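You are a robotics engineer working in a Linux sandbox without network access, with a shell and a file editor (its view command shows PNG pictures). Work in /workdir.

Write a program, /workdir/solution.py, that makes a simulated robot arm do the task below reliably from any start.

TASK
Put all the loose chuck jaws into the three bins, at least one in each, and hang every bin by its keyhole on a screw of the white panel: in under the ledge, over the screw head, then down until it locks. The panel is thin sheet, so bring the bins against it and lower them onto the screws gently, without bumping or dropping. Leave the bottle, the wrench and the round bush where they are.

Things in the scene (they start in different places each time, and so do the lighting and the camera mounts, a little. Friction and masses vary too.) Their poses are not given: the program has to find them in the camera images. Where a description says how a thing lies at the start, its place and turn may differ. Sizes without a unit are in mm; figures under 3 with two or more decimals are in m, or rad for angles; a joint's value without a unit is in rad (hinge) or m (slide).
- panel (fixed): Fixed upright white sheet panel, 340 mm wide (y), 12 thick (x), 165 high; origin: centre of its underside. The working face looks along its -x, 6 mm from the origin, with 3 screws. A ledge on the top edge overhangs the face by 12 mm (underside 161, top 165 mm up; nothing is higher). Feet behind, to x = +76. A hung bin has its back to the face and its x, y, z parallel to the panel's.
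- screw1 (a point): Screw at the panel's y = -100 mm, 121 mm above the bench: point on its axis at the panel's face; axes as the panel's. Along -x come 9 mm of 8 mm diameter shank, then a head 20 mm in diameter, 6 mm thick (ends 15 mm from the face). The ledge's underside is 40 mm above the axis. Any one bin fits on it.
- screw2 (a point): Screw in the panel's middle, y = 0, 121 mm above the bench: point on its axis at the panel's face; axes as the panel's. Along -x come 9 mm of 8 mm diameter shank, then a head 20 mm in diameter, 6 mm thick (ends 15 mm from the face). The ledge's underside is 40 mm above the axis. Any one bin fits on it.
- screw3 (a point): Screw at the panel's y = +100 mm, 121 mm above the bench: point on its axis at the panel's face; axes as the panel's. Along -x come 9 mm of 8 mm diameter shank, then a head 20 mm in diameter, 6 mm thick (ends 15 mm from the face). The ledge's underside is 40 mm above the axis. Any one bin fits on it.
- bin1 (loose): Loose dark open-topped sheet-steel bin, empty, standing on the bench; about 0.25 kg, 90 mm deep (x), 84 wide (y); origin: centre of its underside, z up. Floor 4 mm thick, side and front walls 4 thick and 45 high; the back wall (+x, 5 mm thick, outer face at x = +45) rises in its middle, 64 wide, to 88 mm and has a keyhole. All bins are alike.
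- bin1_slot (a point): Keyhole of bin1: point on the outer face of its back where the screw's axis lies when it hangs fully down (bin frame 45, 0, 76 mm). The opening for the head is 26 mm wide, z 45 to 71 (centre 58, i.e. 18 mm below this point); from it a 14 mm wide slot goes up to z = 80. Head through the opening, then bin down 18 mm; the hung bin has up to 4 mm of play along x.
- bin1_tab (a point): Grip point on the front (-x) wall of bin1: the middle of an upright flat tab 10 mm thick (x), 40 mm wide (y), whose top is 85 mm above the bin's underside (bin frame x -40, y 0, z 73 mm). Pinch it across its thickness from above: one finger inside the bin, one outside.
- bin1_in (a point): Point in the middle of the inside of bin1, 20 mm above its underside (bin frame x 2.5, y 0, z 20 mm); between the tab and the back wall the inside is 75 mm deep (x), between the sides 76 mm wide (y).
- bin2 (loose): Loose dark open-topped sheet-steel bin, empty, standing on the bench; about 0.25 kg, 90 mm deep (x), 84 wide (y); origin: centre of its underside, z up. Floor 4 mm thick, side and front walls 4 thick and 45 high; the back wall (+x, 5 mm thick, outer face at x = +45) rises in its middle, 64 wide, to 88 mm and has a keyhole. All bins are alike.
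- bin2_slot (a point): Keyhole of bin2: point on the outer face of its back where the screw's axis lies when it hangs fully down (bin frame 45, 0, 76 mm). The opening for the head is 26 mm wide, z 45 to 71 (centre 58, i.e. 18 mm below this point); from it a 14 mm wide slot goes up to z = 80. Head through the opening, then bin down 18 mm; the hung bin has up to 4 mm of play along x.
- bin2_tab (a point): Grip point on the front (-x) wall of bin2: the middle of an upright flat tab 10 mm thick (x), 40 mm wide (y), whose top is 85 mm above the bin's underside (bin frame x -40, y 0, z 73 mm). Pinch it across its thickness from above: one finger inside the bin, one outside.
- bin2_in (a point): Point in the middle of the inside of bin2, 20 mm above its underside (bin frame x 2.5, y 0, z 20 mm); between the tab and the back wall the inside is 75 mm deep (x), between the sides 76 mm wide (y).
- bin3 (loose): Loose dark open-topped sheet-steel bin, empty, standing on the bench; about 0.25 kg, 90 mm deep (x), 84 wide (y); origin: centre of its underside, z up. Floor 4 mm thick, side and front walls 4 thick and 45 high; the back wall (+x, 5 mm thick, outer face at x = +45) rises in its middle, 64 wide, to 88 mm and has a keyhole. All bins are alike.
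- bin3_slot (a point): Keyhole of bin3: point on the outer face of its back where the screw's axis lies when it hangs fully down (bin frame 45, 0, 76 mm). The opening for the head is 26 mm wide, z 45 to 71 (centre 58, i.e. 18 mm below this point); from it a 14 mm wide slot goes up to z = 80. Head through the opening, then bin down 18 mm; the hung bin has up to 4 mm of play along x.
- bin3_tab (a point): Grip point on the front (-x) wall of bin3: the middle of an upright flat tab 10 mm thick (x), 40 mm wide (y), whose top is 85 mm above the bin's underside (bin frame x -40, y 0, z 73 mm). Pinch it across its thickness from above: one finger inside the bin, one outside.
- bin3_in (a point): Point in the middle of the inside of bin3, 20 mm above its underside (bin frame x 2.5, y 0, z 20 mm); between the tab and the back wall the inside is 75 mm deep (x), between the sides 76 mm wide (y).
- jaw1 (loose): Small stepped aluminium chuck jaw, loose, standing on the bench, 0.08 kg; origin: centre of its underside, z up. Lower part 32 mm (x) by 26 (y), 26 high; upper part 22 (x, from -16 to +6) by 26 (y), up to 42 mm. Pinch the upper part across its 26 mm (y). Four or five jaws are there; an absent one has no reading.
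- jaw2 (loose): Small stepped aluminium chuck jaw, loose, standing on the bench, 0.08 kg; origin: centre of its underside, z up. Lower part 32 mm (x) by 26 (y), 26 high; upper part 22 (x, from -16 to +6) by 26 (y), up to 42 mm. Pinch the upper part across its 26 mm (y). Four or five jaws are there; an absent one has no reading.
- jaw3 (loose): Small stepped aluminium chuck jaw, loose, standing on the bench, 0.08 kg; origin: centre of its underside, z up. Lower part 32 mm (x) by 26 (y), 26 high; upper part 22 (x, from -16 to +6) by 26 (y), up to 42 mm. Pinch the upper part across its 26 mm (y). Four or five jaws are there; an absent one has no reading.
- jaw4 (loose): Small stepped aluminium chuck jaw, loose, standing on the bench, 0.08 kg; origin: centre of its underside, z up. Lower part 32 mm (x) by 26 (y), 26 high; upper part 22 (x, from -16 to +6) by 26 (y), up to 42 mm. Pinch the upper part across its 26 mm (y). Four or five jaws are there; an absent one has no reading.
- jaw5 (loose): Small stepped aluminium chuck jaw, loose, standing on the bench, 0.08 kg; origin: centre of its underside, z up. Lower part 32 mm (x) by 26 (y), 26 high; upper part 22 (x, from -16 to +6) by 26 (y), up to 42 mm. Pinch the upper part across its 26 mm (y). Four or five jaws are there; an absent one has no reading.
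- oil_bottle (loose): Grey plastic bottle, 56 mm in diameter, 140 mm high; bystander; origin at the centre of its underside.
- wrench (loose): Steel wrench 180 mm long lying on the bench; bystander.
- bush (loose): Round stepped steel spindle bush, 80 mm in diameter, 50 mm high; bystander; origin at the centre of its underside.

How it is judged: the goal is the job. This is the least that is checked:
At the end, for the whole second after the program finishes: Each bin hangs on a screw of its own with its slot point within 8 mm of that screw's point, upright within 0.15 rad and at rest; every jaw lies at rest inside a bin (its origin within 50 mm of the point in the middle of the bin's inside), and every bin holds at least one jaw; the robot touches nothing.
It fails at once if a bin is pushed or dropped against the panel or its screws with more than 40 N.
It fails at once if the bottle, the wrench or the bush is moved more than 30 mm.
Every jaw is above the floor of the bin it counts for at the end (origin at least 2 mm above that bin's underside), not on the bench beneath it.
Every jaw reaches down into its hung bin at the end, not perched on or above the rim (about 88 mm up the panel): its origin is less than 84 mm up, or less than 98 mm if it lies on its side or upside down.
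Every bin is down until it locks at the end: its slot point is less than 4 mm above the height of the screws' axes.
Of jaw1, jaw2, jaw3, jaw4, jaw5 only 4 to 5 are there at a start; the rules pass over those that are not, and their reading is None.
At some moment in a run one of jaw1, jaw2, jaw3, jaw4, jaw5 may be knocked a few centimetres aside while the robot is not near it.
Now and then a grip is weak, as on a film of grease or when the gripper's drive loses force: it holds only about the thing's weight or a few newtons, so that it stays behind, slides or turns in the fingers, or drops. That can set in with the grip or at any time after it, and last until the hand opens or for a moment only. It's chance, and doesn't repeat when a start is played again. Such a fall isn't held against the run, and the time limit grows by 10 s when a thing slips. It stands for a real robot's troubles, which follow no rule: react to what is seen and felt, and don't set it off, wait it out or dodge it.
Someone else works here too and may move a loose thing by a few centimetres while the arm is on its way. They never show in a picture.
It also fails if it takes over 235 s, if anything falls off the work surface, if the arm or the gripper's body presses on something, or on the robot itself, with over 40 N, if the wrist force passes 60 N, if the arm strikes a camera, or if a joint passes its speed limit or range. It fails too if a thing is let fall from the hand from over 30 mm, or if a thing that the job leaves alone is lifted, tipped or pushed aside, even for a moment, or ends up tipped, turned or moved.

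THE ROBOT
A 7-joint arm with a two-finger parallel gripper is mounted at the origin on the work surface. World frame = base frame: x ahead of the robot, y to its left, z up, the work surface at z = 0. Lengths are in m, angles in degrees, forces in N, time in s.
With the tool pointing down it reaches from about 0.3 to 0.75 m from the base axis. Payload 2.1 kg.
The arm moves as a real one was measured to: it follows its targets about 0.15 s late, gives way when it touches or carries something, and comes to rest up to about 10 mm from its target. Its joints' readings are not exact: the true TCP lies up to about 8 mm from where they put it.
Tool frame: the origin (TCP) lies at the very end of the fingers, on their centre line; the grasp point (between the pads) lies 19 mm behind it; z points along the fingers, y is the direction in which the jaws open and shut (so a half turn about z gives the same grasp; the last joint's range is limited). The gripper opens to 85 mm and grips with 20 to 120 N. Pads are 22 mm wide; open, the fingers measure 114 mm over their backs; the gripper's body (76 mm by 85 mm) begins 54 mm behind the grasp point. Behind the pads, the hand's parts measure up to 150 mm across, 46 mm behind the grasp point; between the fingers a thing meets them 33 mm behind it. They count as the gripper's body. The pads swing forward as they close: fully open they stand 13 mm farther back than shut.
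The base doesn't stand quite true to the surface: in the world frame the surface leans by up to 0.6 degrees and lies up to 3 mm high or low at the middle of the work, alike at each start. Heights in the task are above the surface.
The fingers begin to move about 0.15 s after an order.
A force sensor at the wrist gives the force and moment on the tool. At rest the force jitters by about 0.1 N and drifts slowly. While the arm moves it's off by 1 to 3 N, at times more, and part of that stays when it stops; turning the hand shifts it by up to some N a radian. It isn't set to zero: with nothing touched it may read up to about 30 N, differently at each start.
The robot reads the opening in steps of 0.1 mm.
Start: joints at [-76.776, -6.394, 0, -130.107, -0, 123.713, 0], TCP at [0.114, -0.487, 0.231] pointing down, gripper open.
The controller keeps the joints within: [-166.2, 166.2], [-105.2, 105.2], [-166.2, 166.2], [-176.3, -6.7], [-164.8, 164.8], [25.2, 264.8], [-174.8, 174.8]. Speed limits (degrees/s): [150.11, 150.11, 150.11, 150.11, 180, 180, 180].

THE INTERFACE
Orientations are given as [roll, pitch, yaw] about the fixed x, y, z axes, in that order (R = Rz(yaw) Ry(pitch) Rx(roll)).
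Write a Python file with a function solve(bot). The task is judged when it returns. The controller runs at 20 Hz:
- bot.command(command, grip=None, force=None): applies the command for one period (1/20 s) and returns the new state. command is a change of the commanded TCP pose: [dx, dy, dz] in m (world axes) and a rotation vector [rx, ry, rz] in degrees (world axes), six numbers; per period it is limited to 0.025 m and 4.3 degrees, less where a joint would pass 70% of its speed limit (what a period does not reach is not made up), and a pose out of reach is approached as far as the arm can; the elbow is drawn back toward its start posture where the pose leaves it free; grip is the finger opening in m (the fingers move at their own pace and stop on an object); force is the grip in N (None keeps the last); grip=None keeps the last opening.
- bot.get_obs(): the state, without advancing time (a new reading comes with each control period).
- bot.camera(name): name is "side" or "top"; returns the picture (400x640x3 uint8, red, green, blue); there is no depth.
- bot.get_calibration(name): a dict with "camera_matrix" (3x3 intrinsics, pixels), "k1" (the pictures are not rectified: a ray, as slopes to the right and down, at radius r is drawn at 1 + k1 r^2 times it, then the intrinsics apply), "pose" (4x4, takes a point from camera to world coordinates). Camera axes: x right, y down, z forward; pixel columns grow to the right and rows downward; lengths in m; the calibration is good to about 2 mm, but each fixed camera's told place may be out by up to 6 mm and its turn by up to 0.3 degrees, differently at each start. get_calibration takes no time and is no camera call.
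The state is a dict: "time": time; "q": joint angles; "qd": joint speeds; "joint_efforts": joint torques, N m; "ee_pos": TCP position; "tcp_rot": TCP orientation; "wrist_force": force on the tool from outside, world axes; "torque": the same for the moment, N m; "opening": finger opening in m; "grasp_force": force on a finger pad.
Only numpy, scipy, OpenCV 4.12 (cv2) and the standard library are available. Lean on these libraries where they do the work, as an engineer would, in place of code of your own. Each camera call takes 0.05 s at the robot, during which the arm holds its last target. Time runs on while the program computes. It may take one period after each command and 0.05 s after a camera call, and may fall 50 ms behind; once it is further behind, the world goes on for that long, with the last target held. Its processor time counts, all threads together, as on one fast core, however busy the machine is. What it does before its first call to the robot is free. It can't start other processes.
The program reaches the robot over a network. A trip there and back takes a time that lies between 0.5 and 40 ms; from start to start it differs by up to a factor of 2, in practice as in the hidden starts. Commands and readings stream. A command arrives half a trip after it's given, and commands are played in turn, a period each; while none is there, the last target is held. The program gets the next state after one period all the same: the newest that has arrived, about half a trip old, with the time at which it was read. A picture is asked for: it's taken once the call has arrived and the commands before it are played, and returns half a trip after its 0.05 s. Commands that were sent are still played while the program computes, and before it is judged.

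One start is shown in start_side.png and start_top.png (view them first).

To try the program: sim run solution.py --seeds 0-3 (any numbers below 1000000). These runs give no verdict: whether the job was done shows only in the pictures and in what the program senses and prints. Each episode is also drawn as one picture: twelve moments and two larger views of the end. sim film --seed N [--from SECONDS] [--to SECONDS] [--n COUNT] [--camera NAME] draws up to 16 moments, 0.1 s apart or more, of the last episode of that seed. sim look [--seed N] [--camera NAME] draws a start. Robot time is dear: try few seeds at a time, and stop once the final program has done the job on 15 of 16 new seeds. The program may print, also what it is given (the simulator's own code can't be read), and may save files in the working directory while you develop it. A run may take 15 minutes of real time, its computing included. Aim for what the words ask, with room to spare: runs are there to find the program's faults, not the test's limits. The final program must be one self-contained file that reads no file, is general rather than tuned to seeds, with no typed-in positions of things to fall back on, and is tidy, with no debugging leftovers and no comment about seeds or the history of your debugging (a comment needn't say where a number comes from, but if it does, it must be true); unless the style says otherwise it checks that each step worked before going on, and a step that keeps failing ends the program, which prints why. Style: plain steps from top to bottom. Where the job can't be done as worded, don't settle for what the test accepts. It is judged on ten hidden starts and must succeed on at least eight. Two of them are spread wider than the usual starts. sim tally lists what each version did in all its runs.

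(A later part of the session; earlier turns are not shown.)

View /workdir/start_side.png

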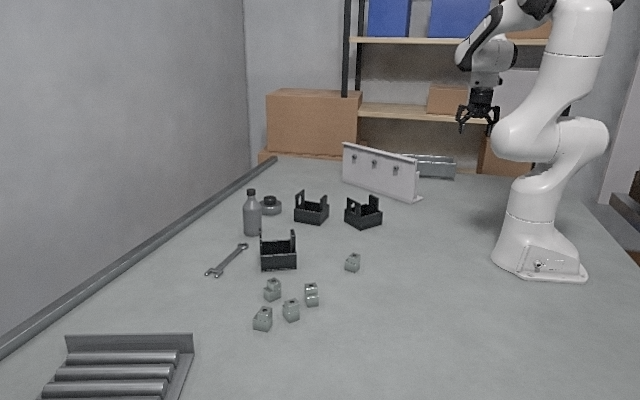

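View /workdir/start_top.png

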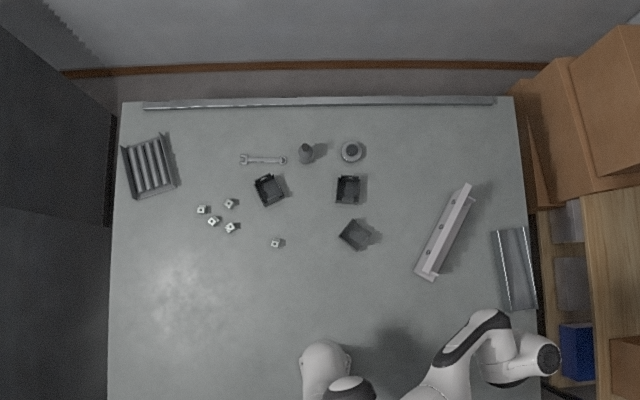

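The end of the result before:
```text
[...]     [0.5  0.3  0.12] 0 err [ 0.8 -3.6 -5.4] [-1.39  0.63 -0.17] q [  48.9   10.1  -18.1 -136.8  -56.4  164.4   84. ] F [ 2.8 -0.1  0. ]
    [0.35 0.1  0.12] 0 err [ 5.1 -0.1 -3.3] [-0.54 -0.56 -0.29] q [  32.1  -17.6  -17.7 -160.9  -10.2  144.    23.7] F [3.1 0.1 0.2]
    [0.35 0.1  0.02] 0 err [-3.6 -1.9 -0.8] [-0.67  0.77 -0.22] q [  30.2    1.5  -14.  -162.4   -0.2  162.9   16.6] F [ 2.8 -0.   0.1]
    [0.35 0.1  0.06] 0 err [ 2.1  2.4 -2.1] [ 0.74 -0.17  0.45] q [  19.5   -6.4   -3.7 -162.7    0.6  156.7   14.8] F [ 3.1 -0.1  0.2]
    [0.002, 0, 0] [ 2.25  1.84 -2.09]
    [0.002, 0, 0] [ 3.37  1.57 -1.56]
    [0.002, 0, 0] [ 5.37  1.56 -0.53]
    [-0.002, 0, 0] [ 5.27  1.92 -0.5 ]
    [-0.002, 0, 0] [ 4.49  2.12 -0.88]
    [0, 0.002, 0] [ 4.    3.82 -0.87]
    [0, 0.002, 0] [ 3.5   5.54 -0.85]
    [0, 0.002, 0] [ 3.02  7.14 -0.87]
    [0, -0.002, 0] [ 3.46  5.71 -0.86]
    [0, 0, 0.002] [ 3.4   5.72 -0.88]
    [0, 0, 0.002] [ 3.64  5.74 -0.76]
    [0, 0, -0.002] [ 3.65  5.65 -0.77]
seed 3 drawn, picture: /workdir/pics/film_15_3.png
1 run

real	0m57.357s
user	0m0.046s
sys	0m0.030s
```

```bash
cd /workdir; cat > v1.py <<'E'
import pickle,cv2,numpy as np
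log,shots,cal=pickle.load(open('exp1.pk','rb'))
def proj(c,P):
    T=c['pose'];p=(P-T[:3,3])@T[:3,:3];s=p[:2]/p[2];s=s*(1+c['k1']*s@s);K=c['camera_matrix'];return s*K[0,0]+K[:2,2]
for n in('top','side'):
    ims=[]
    for s in shots[:12]:
        u=proj(cal[n],s['o']['ee_pos']);x,y=u.astype(int)-[50,60]
        im=cv2.resize(np.pad(s[n],((100,100),(100,100),(0,0)))[y+100:y+200,x+100:x+200,::-1],None,fx=4.5,fy=4.5,interpolation=cv2.INTER_CUBIC)
        cv2.circle(im,tuple(((u-[x,y]+.5)*4.5).astype(int).tolist()),2,(0,0,255),-1);ims.append(im)
    while len(ims)<12: ims.append(ims[0]*0)
    cv2.imwrite(f'v_{n}.png',np.vstack([np.hstack(ims[i:i+4]) for i in(0,4,8)]))
for l in log:
    if 26<l['time']<32 and l['cp'][2]<.015: print(round(l['time'],2),np.round(l['cp']*1e3,1),np.round(l['ee_pos']*1e3,1),np.round(l['wrist_force'],1),np.round(l['torque'],2),round(l['grasp_force'],1),l['opening'])
print([ (round(l['time'],2),round(l['opening']*1e3,1),round(l['grasp_force'])) for l in log if .001<l['opening']<.085][:30])
E
python3 v1.py
```

View /workdir/v_top.png

View /workdir/v_side.png

View /workdir/pics/film_15_3.png

```text
26.01 [350. 100.   6.] [345.   98.3  10.7] [ 3.   0.1 -0.1] [ 0.05 -0.02  0.01] 0.0 0.0
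26.06 [350.  100.    5.5] [344.9  98.3  10.2] [ 3.  -0.  -0.1] [ 0.05 -0.02  0.  ] 0.0 0.0
26.11 [350. 100.   5.] [344.9  98.3   9.8] [2.8 0.3 0.1] [ 0.04 -0.02  0.  ] 0.0 0.0
26.16 [350.  100.    4.5] [344.8  98.3   9.2] [3.1 0.1 0.3] [ 0.03 -0.    0.  ] 0.0 0.0
26.21 [350. 100.   4.] [344.8  98.3   8.8] [3.2 0.  0.2] [ 0.04 -0.01  0.01] 0.0 0.0
26.26 [350.  100.    3.5] [344.7  98.2   8.3] [3.1 0.1 0.4] [ 0.04 -0.01 -0.  ] 0.0 0.0
26.31 [350. 100.   3.] [344.6  98.2   7.8] [ 3.2 -0.1  0.2] [ 0.05 -0.02  0.01] 0.0 0.0
26.36 [350.  100.    2.5] [344.6  98.2   7.3] [3.1 0.  0.1] [ 0.04 -0.01  0.  ] 0.0 0.0
26.41 [350. 100.   2.] [344.5  98.2   6.8] [ 3.2 -0.1  0.2] [ 0.04 -0.01  0.01] 0.0 0.0
26.46 [350.  100.    1.5] [344.4  98.2   6.3] [3.1 0.  0.2] [ 0.05 -0.01  0.01] 0.0 0.0
26.51 [350. 100.   1.] [344.4  98.2   5.8] [2.8 0.  0.2] [ 0.05 -0.01  0.01] 0.0 0.0
26.56 [350.  100.    0.5] [344.4  98.1   5.4] [2.8 0.  0.3] [ 0.05 -0.01  0.  ] 0.0 0.0
26.61 [350. 100.  -0.] [344.3  98.1   4.9] [ 3.  -0.1  0.3] [ 0.03 -0.01  0.  ] 0.0 0.0
26.66 [350.  100.   -0.5] [344.2  98.1   4.4] [3.  0.1 0.3] [ 0.04 -0.01  0.01] 0.0 0.0
26.71 [350. 100.  -1.] [344.2  98.1   3.9] [3.  0.  0.4] [ 0.04 -0.02  0.01] 0.0 0.0
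26.76 [350.  100.   -1.5] [344.2  98.1   3.5] [ 3.1 -0.   0.1] [ 0.05 -0.01  0.  ] 0.0 0.0
26.81 [350. 100.  -2.] [344.2  98.1   3. ] [ 3.2 -0.1  0.3] [ 0.05 -0.02 -0.  ] 0.0 0.0
26.86 [350.  100.   -2.5] [344.2  98.1   2.6] [-0.8 -1.8 11.9] [-0.47  1.06 -0.  ] 6.2 0.0
26.91 [350. 100.  -3.] [344.2  98.1   2.6] [-1.1 -1.  10. ] [-0.22  1.21  0.  ] 4.6 0.0
26.96 [350.  100.   -3.5] [344.2  98.1   2.6] [-1.2 -1.2 11.5] [-0.24  1.17  0.  ] 5.7 0.0
27.01 [350. 100.  -4.] [344.2  98.1   2.6] [-1.2 -1.5 12.2] [-0.38  1.16  0.01] 6.0 0.0
27.06 [350.  100.   -4.5] [344.2  98.1   2.6] [-1.2 -1.6 11.9] [-0.4   1.19 -0.  ] 5.8 0.0
27.11 [350. 100.  -5.] [344.2  98.1   2.6] [-1.3 -1.5 13. ] [-0.37  1.2  -0.  ] 6.5 0.0
27.16 [350.  100.   -5.5] [344.2  98.1   2.6] [-1.5 -1.7 13.3] [-0.4   1.23 -0.01] 6.5 0.0
27.21 [350. 100.  -6.] [344.2  98.1   2.6] [-1.5 -1.6 13.8] [-0.42  1.25 -0.  ] 6.8 0.0
27.26 [350.  100.   -6.5] [344.2  98.1   2.6] [-1.6 -1.8 14.4] [-0.44  1.28  0.  ] 7.1 0.0
27.31 [350. 100.  -7.] [344.2  98.1   2.5] [-1.8 -1.8 14.9] [-0.45  1.33  0.  ] 7.3 0.0
27.36 [350.  100.   -7.5] [344.2  98.1   2.6] [-1.9 -1.9 15.3] [-0.49  1.39 -0.  ] 7.6 0.0
27.41 [350. 100.  -8.] [344.2  98.1   2.5] [-2.2 -2.  15.8] [-0.51  1.43  0.  ] 7.8 0.0
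27.46 [350.  100.   -8.5] [344.2  98.1   2.6] [-2.3 -2.1 16.3] [-0.53  1.49  0.  ] 8.1 0.0
27.51 [350. 100.  -9.] [344.2  98.1   2.5] [-2.5 -2.1 16.9] [-0.57  1.54  0.01] 8.3 0.0
27.56 [350.  100.   -9.5] [344.2  98.1   2.5] [-2.6 -2.2 17.3] [-0.6   1.59  0.01] 8.6 0.0
27.61 [350. 100. -10.] [344.2  98.1   2.5] [-2.7 -2.3 17.9] [-0.61  1.64  0.01] 8.8 0.0
27.66 [350.  100.  -10.5] [344.2  98.1   2.5] [-3.  -2.5 18.4] [-0.65  1.68  0.02] 9.1 0.0
27.71 [350.  100.  -10.5] [344.2  98.1   2.5] [-3.2 -2.6 18.8] [-0.66  1.74  0.01] 9.3 0.0
27.76 [350.  100.  -10.5] [344.2  98.1   2.5] [-3.3 -2.7 19.3] [-0.69  1.8   0.01] 9.5 0.0
27.81 [350.  100.  -10.5] [344.2  98.1   2.5] [-3.5 -2.7 19.7] [-0.69  1.82 -0.  ] 9.8 0.0
27.86 [350.  100.  -10.5] [344.2  98.1   2.5] [-3.6 -2.7 20.1] [-0.7   1.86  0.  ] 9.9 0.0
27.91 [350.  100.  -10.5] [344.2  98.1   2.5] [-3.6 -2.7 20.5] [-0.71  1.88  0.01] 10.1 0.0
27.96 [350.  100.  -10.5] [344.2  98.1   2.5] [-3.7 -2.8 20.8] [-0.71  1.91  0.02] 10.3 0.0
28.01 [350.  100.  -10.5] [344.2  98.1   2.5] [-3.8 -2.8 21. ] [-0.73  1.93  0.01] 10.4 0.0
28.06 [350.  100.  -10.5] [344.2  98.1   2.5] [-3.9 -2.8 21.3] [-0.74  1.95  0.02] 10.5 0.0
28.11 [350.  100.  -10.5] [344.2  98.1   2.5] [-4.  -2.9 21.6] [-0.74  1.97  0.  ] 10.7 0.0
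28.16 [350.  100.  -10.5] [344.2  98.1   2.5] [-4.1 -2.9 21.8] [-0.74  1.99  0.01] 10.8 0.0
28.35 [350. 100. -10.] [344.2  98.1   2.5] [-4.2 -3.  22.7] [-0.77  2.07  0.  ] 11.2 0.0
28.4 [350.  100.   -9.5] [344.2  98.1   2.5] [-4.3 -3.  22.8] [-0.77  2.08  0.01] 11.3 0.0
28.45 [350. 100.  -9.] [344.2  98.1   2.5] [-4.3 -2.9 22.8] [-0.77  2.08  0.02] 11.3 0.0
28.5 [350.  100.   -8.5] [344.2  98.1   2.5] [-4.3 -2.9 22.9] [-0.78  2.09  0.01] 11.3 0.0
28.55 [350. 100.  -8.] [344.2  98.1   2.5] [-4.4 -2.9 23. ] [-0.76  2.09  0.01] 11.4 0.0
28.6 [350.  100.   -7.5] [344.2  98.    2.5] [-4.4 -2.9 23.1] [-0.77  2.1   0.01] 11.4 0.0
28.65 [350. 100.  -7.] [344.2  98.1   2.5] [-4.4 -2.9 22.9] [-0.76  2.1   0.01] 11.4 0.0
28.7 [350.  100.   -6.5] [344.2  98.1   2.5] [-4.3 -2.8 22.3] [-0.73  2.07  0.01] 11.1 0.0
28.75 [350. 100.  -6.] [344.2  98.    2.5] [-4.1 -2.8 21.7] [-0.72  2.03  0.  ] 10.7 0.0
28.8 [350.  100.   -5.5] [344.3  98.1   2.5] [-4.1 -2.8 21.1] [-0.72  1.99  0.02] 10.4 0.0
28.85 [350. 100.  -5.] [344.2  98.1   2.5] [-4.  -2.8 20.5] [-0.71  1.97  0.01] 10.1 0.0
28.9 [350.  100.   -4.5] [344.3  98.    2.5] [-3.8 -2.7 19.9] [-0.7   1.93  0.01] 9.8 0.0
28.95 [350. 100.  -4.] [344.3  98.1   2.5] [-3.7 -2.8 19.3] [-0.68  1.9   0.01] 9.5 0.0
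29.0 [350.  100.   -3.5] [344.3  98.1   2.6] [-3.6 -2.6 18.6] [-0.68  1.87  0.02] 9.2 0.0
29.05 [350. 100.  -3.] [344.3  98.1   2.6] [-3.6 -2.5 17.9] [-0.66  1.83  0.01] 8.9 0.0
29.1 [350.  100.   -2.5] [344.3  98.1   2.6] [-3.4 -2.5 17.4] [-0.66  1.81  0.01] 8.6 0.0
29.15 [350. 100.  -2.] [344.3  98.1   2.6] [-3.3 -2.5 16.7] [-0.65  1.77  0.02] 8.3 0.0
29.2 [350.  100.   -1.5] [344.3  98.1   2.6] [-3.3 -2.5 16.1] [-0.64  1.75  0.02] 8.0 0.0
29.25 [350. 100.  -1.] [344.3  98.1   2.6] [-3.1 -2.3 15.6] [-0.63  1.72  0.01] 7.7 0.0
29.3 [350.  100.   -0.5] [344.3  98.1   2.6] [-3.  -2.4 15. ] [-0.62  1.7   0.01] 7.4 0.0
29.35 [350. 100.  -0.] [344.3  98.1   2.6] [-2.9 -2.4 14.3] [-0.6   1.67  0.01] 7.1 0.0
29.4 [350.  100.    0.5] [344.3  98.1   2.6] [-2.9 -2.3 13.8] [-0.61  1.64  0.02] 6.7 0.0
29.45 [350. 100.   1.] [344.4  98.1   2.6] [-2.7 -2.3 13.1] [-0.6   1.59  0.02] 6.4 0.0
29.5 [350.  100.    1.5] [344.4  98.1   2.6] [-2.7 -2.3 12.5] [-0.59  1.56  0.01] 6.1 0.0
29.55 [350. 100.   2.] [344.4  98.1   2.7] [-2.5 -2.3 11.8] [-0.59  1.54  0.  ] 5.8 0.0
29.6 [350.  100.    2.5] [344.4  98.1   2.7] [-2.4 -2.3 11.2] [-0.58  1.51  0.01] 5.5 0.0
29.65 [350. 100.   3.] [344.4  98.1   2.7] [-2.3 -2.3 10.6] [-0.56  1.48  0.02] 5.2 0.0
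29.7 [350.  100.    3.5] [344.4  98.1   2.7] [-2.2 -2.3 10. ] [-0.56  1.46  0.01] 4.9 0.0
29.75 [350. 100.   4.] [344.4  98.1   2.7] [-2.  -2.2  9.6] [-0.57  1.44  0.01] 4.6 0.0
29.8 [350.  100.    4.5] [344.4  98.1   2.7] [-2.2 -2.2  8.9] [-0.54  1.42  0.  ] 4.3 0.0
29.85 [350. 100.   5.] [344.4  98.1   2.7] [-1.9 -2.1  8.3] [-0.55  1.39  0.01] 4.0 0.0
29.9 [350.  100.    5.5] [344.5  98.1   2.7] [-1.9 -2.2  7.7] [-0.54  1.35  0.  ] 3.7 0.0
29.95 [350. 100.   6.] [344.4  98.1   2.7] [-1.8 -2.1  7.1] [-0.54  1.32  0.01] 3.4 0.0
30.0 [350.  100.    6.5] [344.4  98.1   2.8] [-1.7 -2.2  6.6] [-0.53  1.31  0.01] 3.1 0.0
30.05 [350. 100.   7.] [344.4  98.1   2.8] [-1.6 -2.1  5.9] [-0.53  1.27  0.01] 2.9 0.0
30.1 [350.  100.    7.5] [344.5  98.1   2.8] [-1.6 -2.1  5.3] [-0.52  1.26  0.02] 2.6 0.0
30.15 [350. 100.   8.] [344.5  98.1   2.8] [-1.3 -1.9  4.5] [-0.49  1.15  0.01] 2.2 0.0
30.2 [350.  100.    8.5] [344.8  98.3   2.9] [ 2.5 -0.6 -0.1] [0.01 0.03 0.01] 0.0 0.0
30.25 [350. 100.   9.] [345.9  98.8   3.4] [ 2.6 -0.1  0.3] [0.02 0.   0.01] 0.0 0.0
30.3 [350.  100.    9.5] [347.2  99.5   4. ] [ 2.7 -0.3  0.1] [ 0.04 -0.02 -0.  ] 0.0 0.0
30.35 [350. 100.  10.] [348.2 100.    4.4] [ 2.9 -0.2  0.4] [ 0.04 -0.02  0.01] 0.0 0.0
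30.4 [350.  100.   10.5] [348.7 100.2   4.6] [ 2.9 -0.2  0.3] [ 0.03 -0.    0.  ] 0.0 0.0
30.45 [350. 100.  11.] [349.  100.3   4.7] [ 3.1 -0.2  0.1] [ 0.03 -0.01 -0.  ] 0.0 0.0
30.5 [350.  100.   11.5] [349.1 100.3   4.9] [ 2.7 -0.1 -0.2] [0.03 0.01 0.01] 0.0 0.0
30.55 [350. 100.  12.] [349.3 100.3   5. ] [ 2.9 -0.3 -0.2] [0.02 0.01 0.01] 0.0 0.0
30.6 [350.  100.   12.5] [349.5 100.4   5.3] [ 2.7 -0.3  0.2] [ 0.04 -0.    0.  ] 0.0 0.0
30.65 [350. 100.  13.] [349.9 100.4   5.7] [ 2.9 -0.3  0.3] [0.03 0.01 0.01] 0.0 0.0
30.7 [350.  100.   13.5] [350.3 100.5   6.2] [2.9 0.1 0.3] [ 0.03 -0.    0.  ] 0.0 0.0
30.75 [350. 100.  14.] [350.7 100.6   6.7] [ 3.  -0.2  0.2] [0.03 0.01 0.01] 0.0 0.0
30.8 [350.  100.   14.5] [351.2 100.8   7.3] [2.8 0.1 0.2] [ 0.03  0.01 -0.  ] 0.0 0.0
[(7.31, 81.9, 0), (7.36, 75.4, 0), (7.41, 68.6, 0), (7.46, 61.4, 0), (7.51, 54.1, 0), (7.56, 46.6, 0), (7.61, 38.7, 0), (7.66, 30.9, 0), (7.71, 22.9, 0), (7.76, 14.9, 0), (7.81, 7.2, 0), (11.48, 3.6, 0), (11.53, 10.8, 0), (11.58, 18.4, 0), (11.63, 25.8, 0), (11.68, 33.2, 0), (11.73, 40.7, 0), (11.78, 48.1, 0), (11.83, 55.6, 0), (11.88, 62.9, 0), (11.93, 70.0, 0), (11.98, 76.7, 0), (12.03, 83.3, 0), (12.08, 85.0, 0), (12.13, 85.0, 0), (12.18, 85.0, 0), (12.23, 85.0, 0), (12.28, 85.0, 0), (12.47, 85.0, 0), (12.52, 85.0, 0)]
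```

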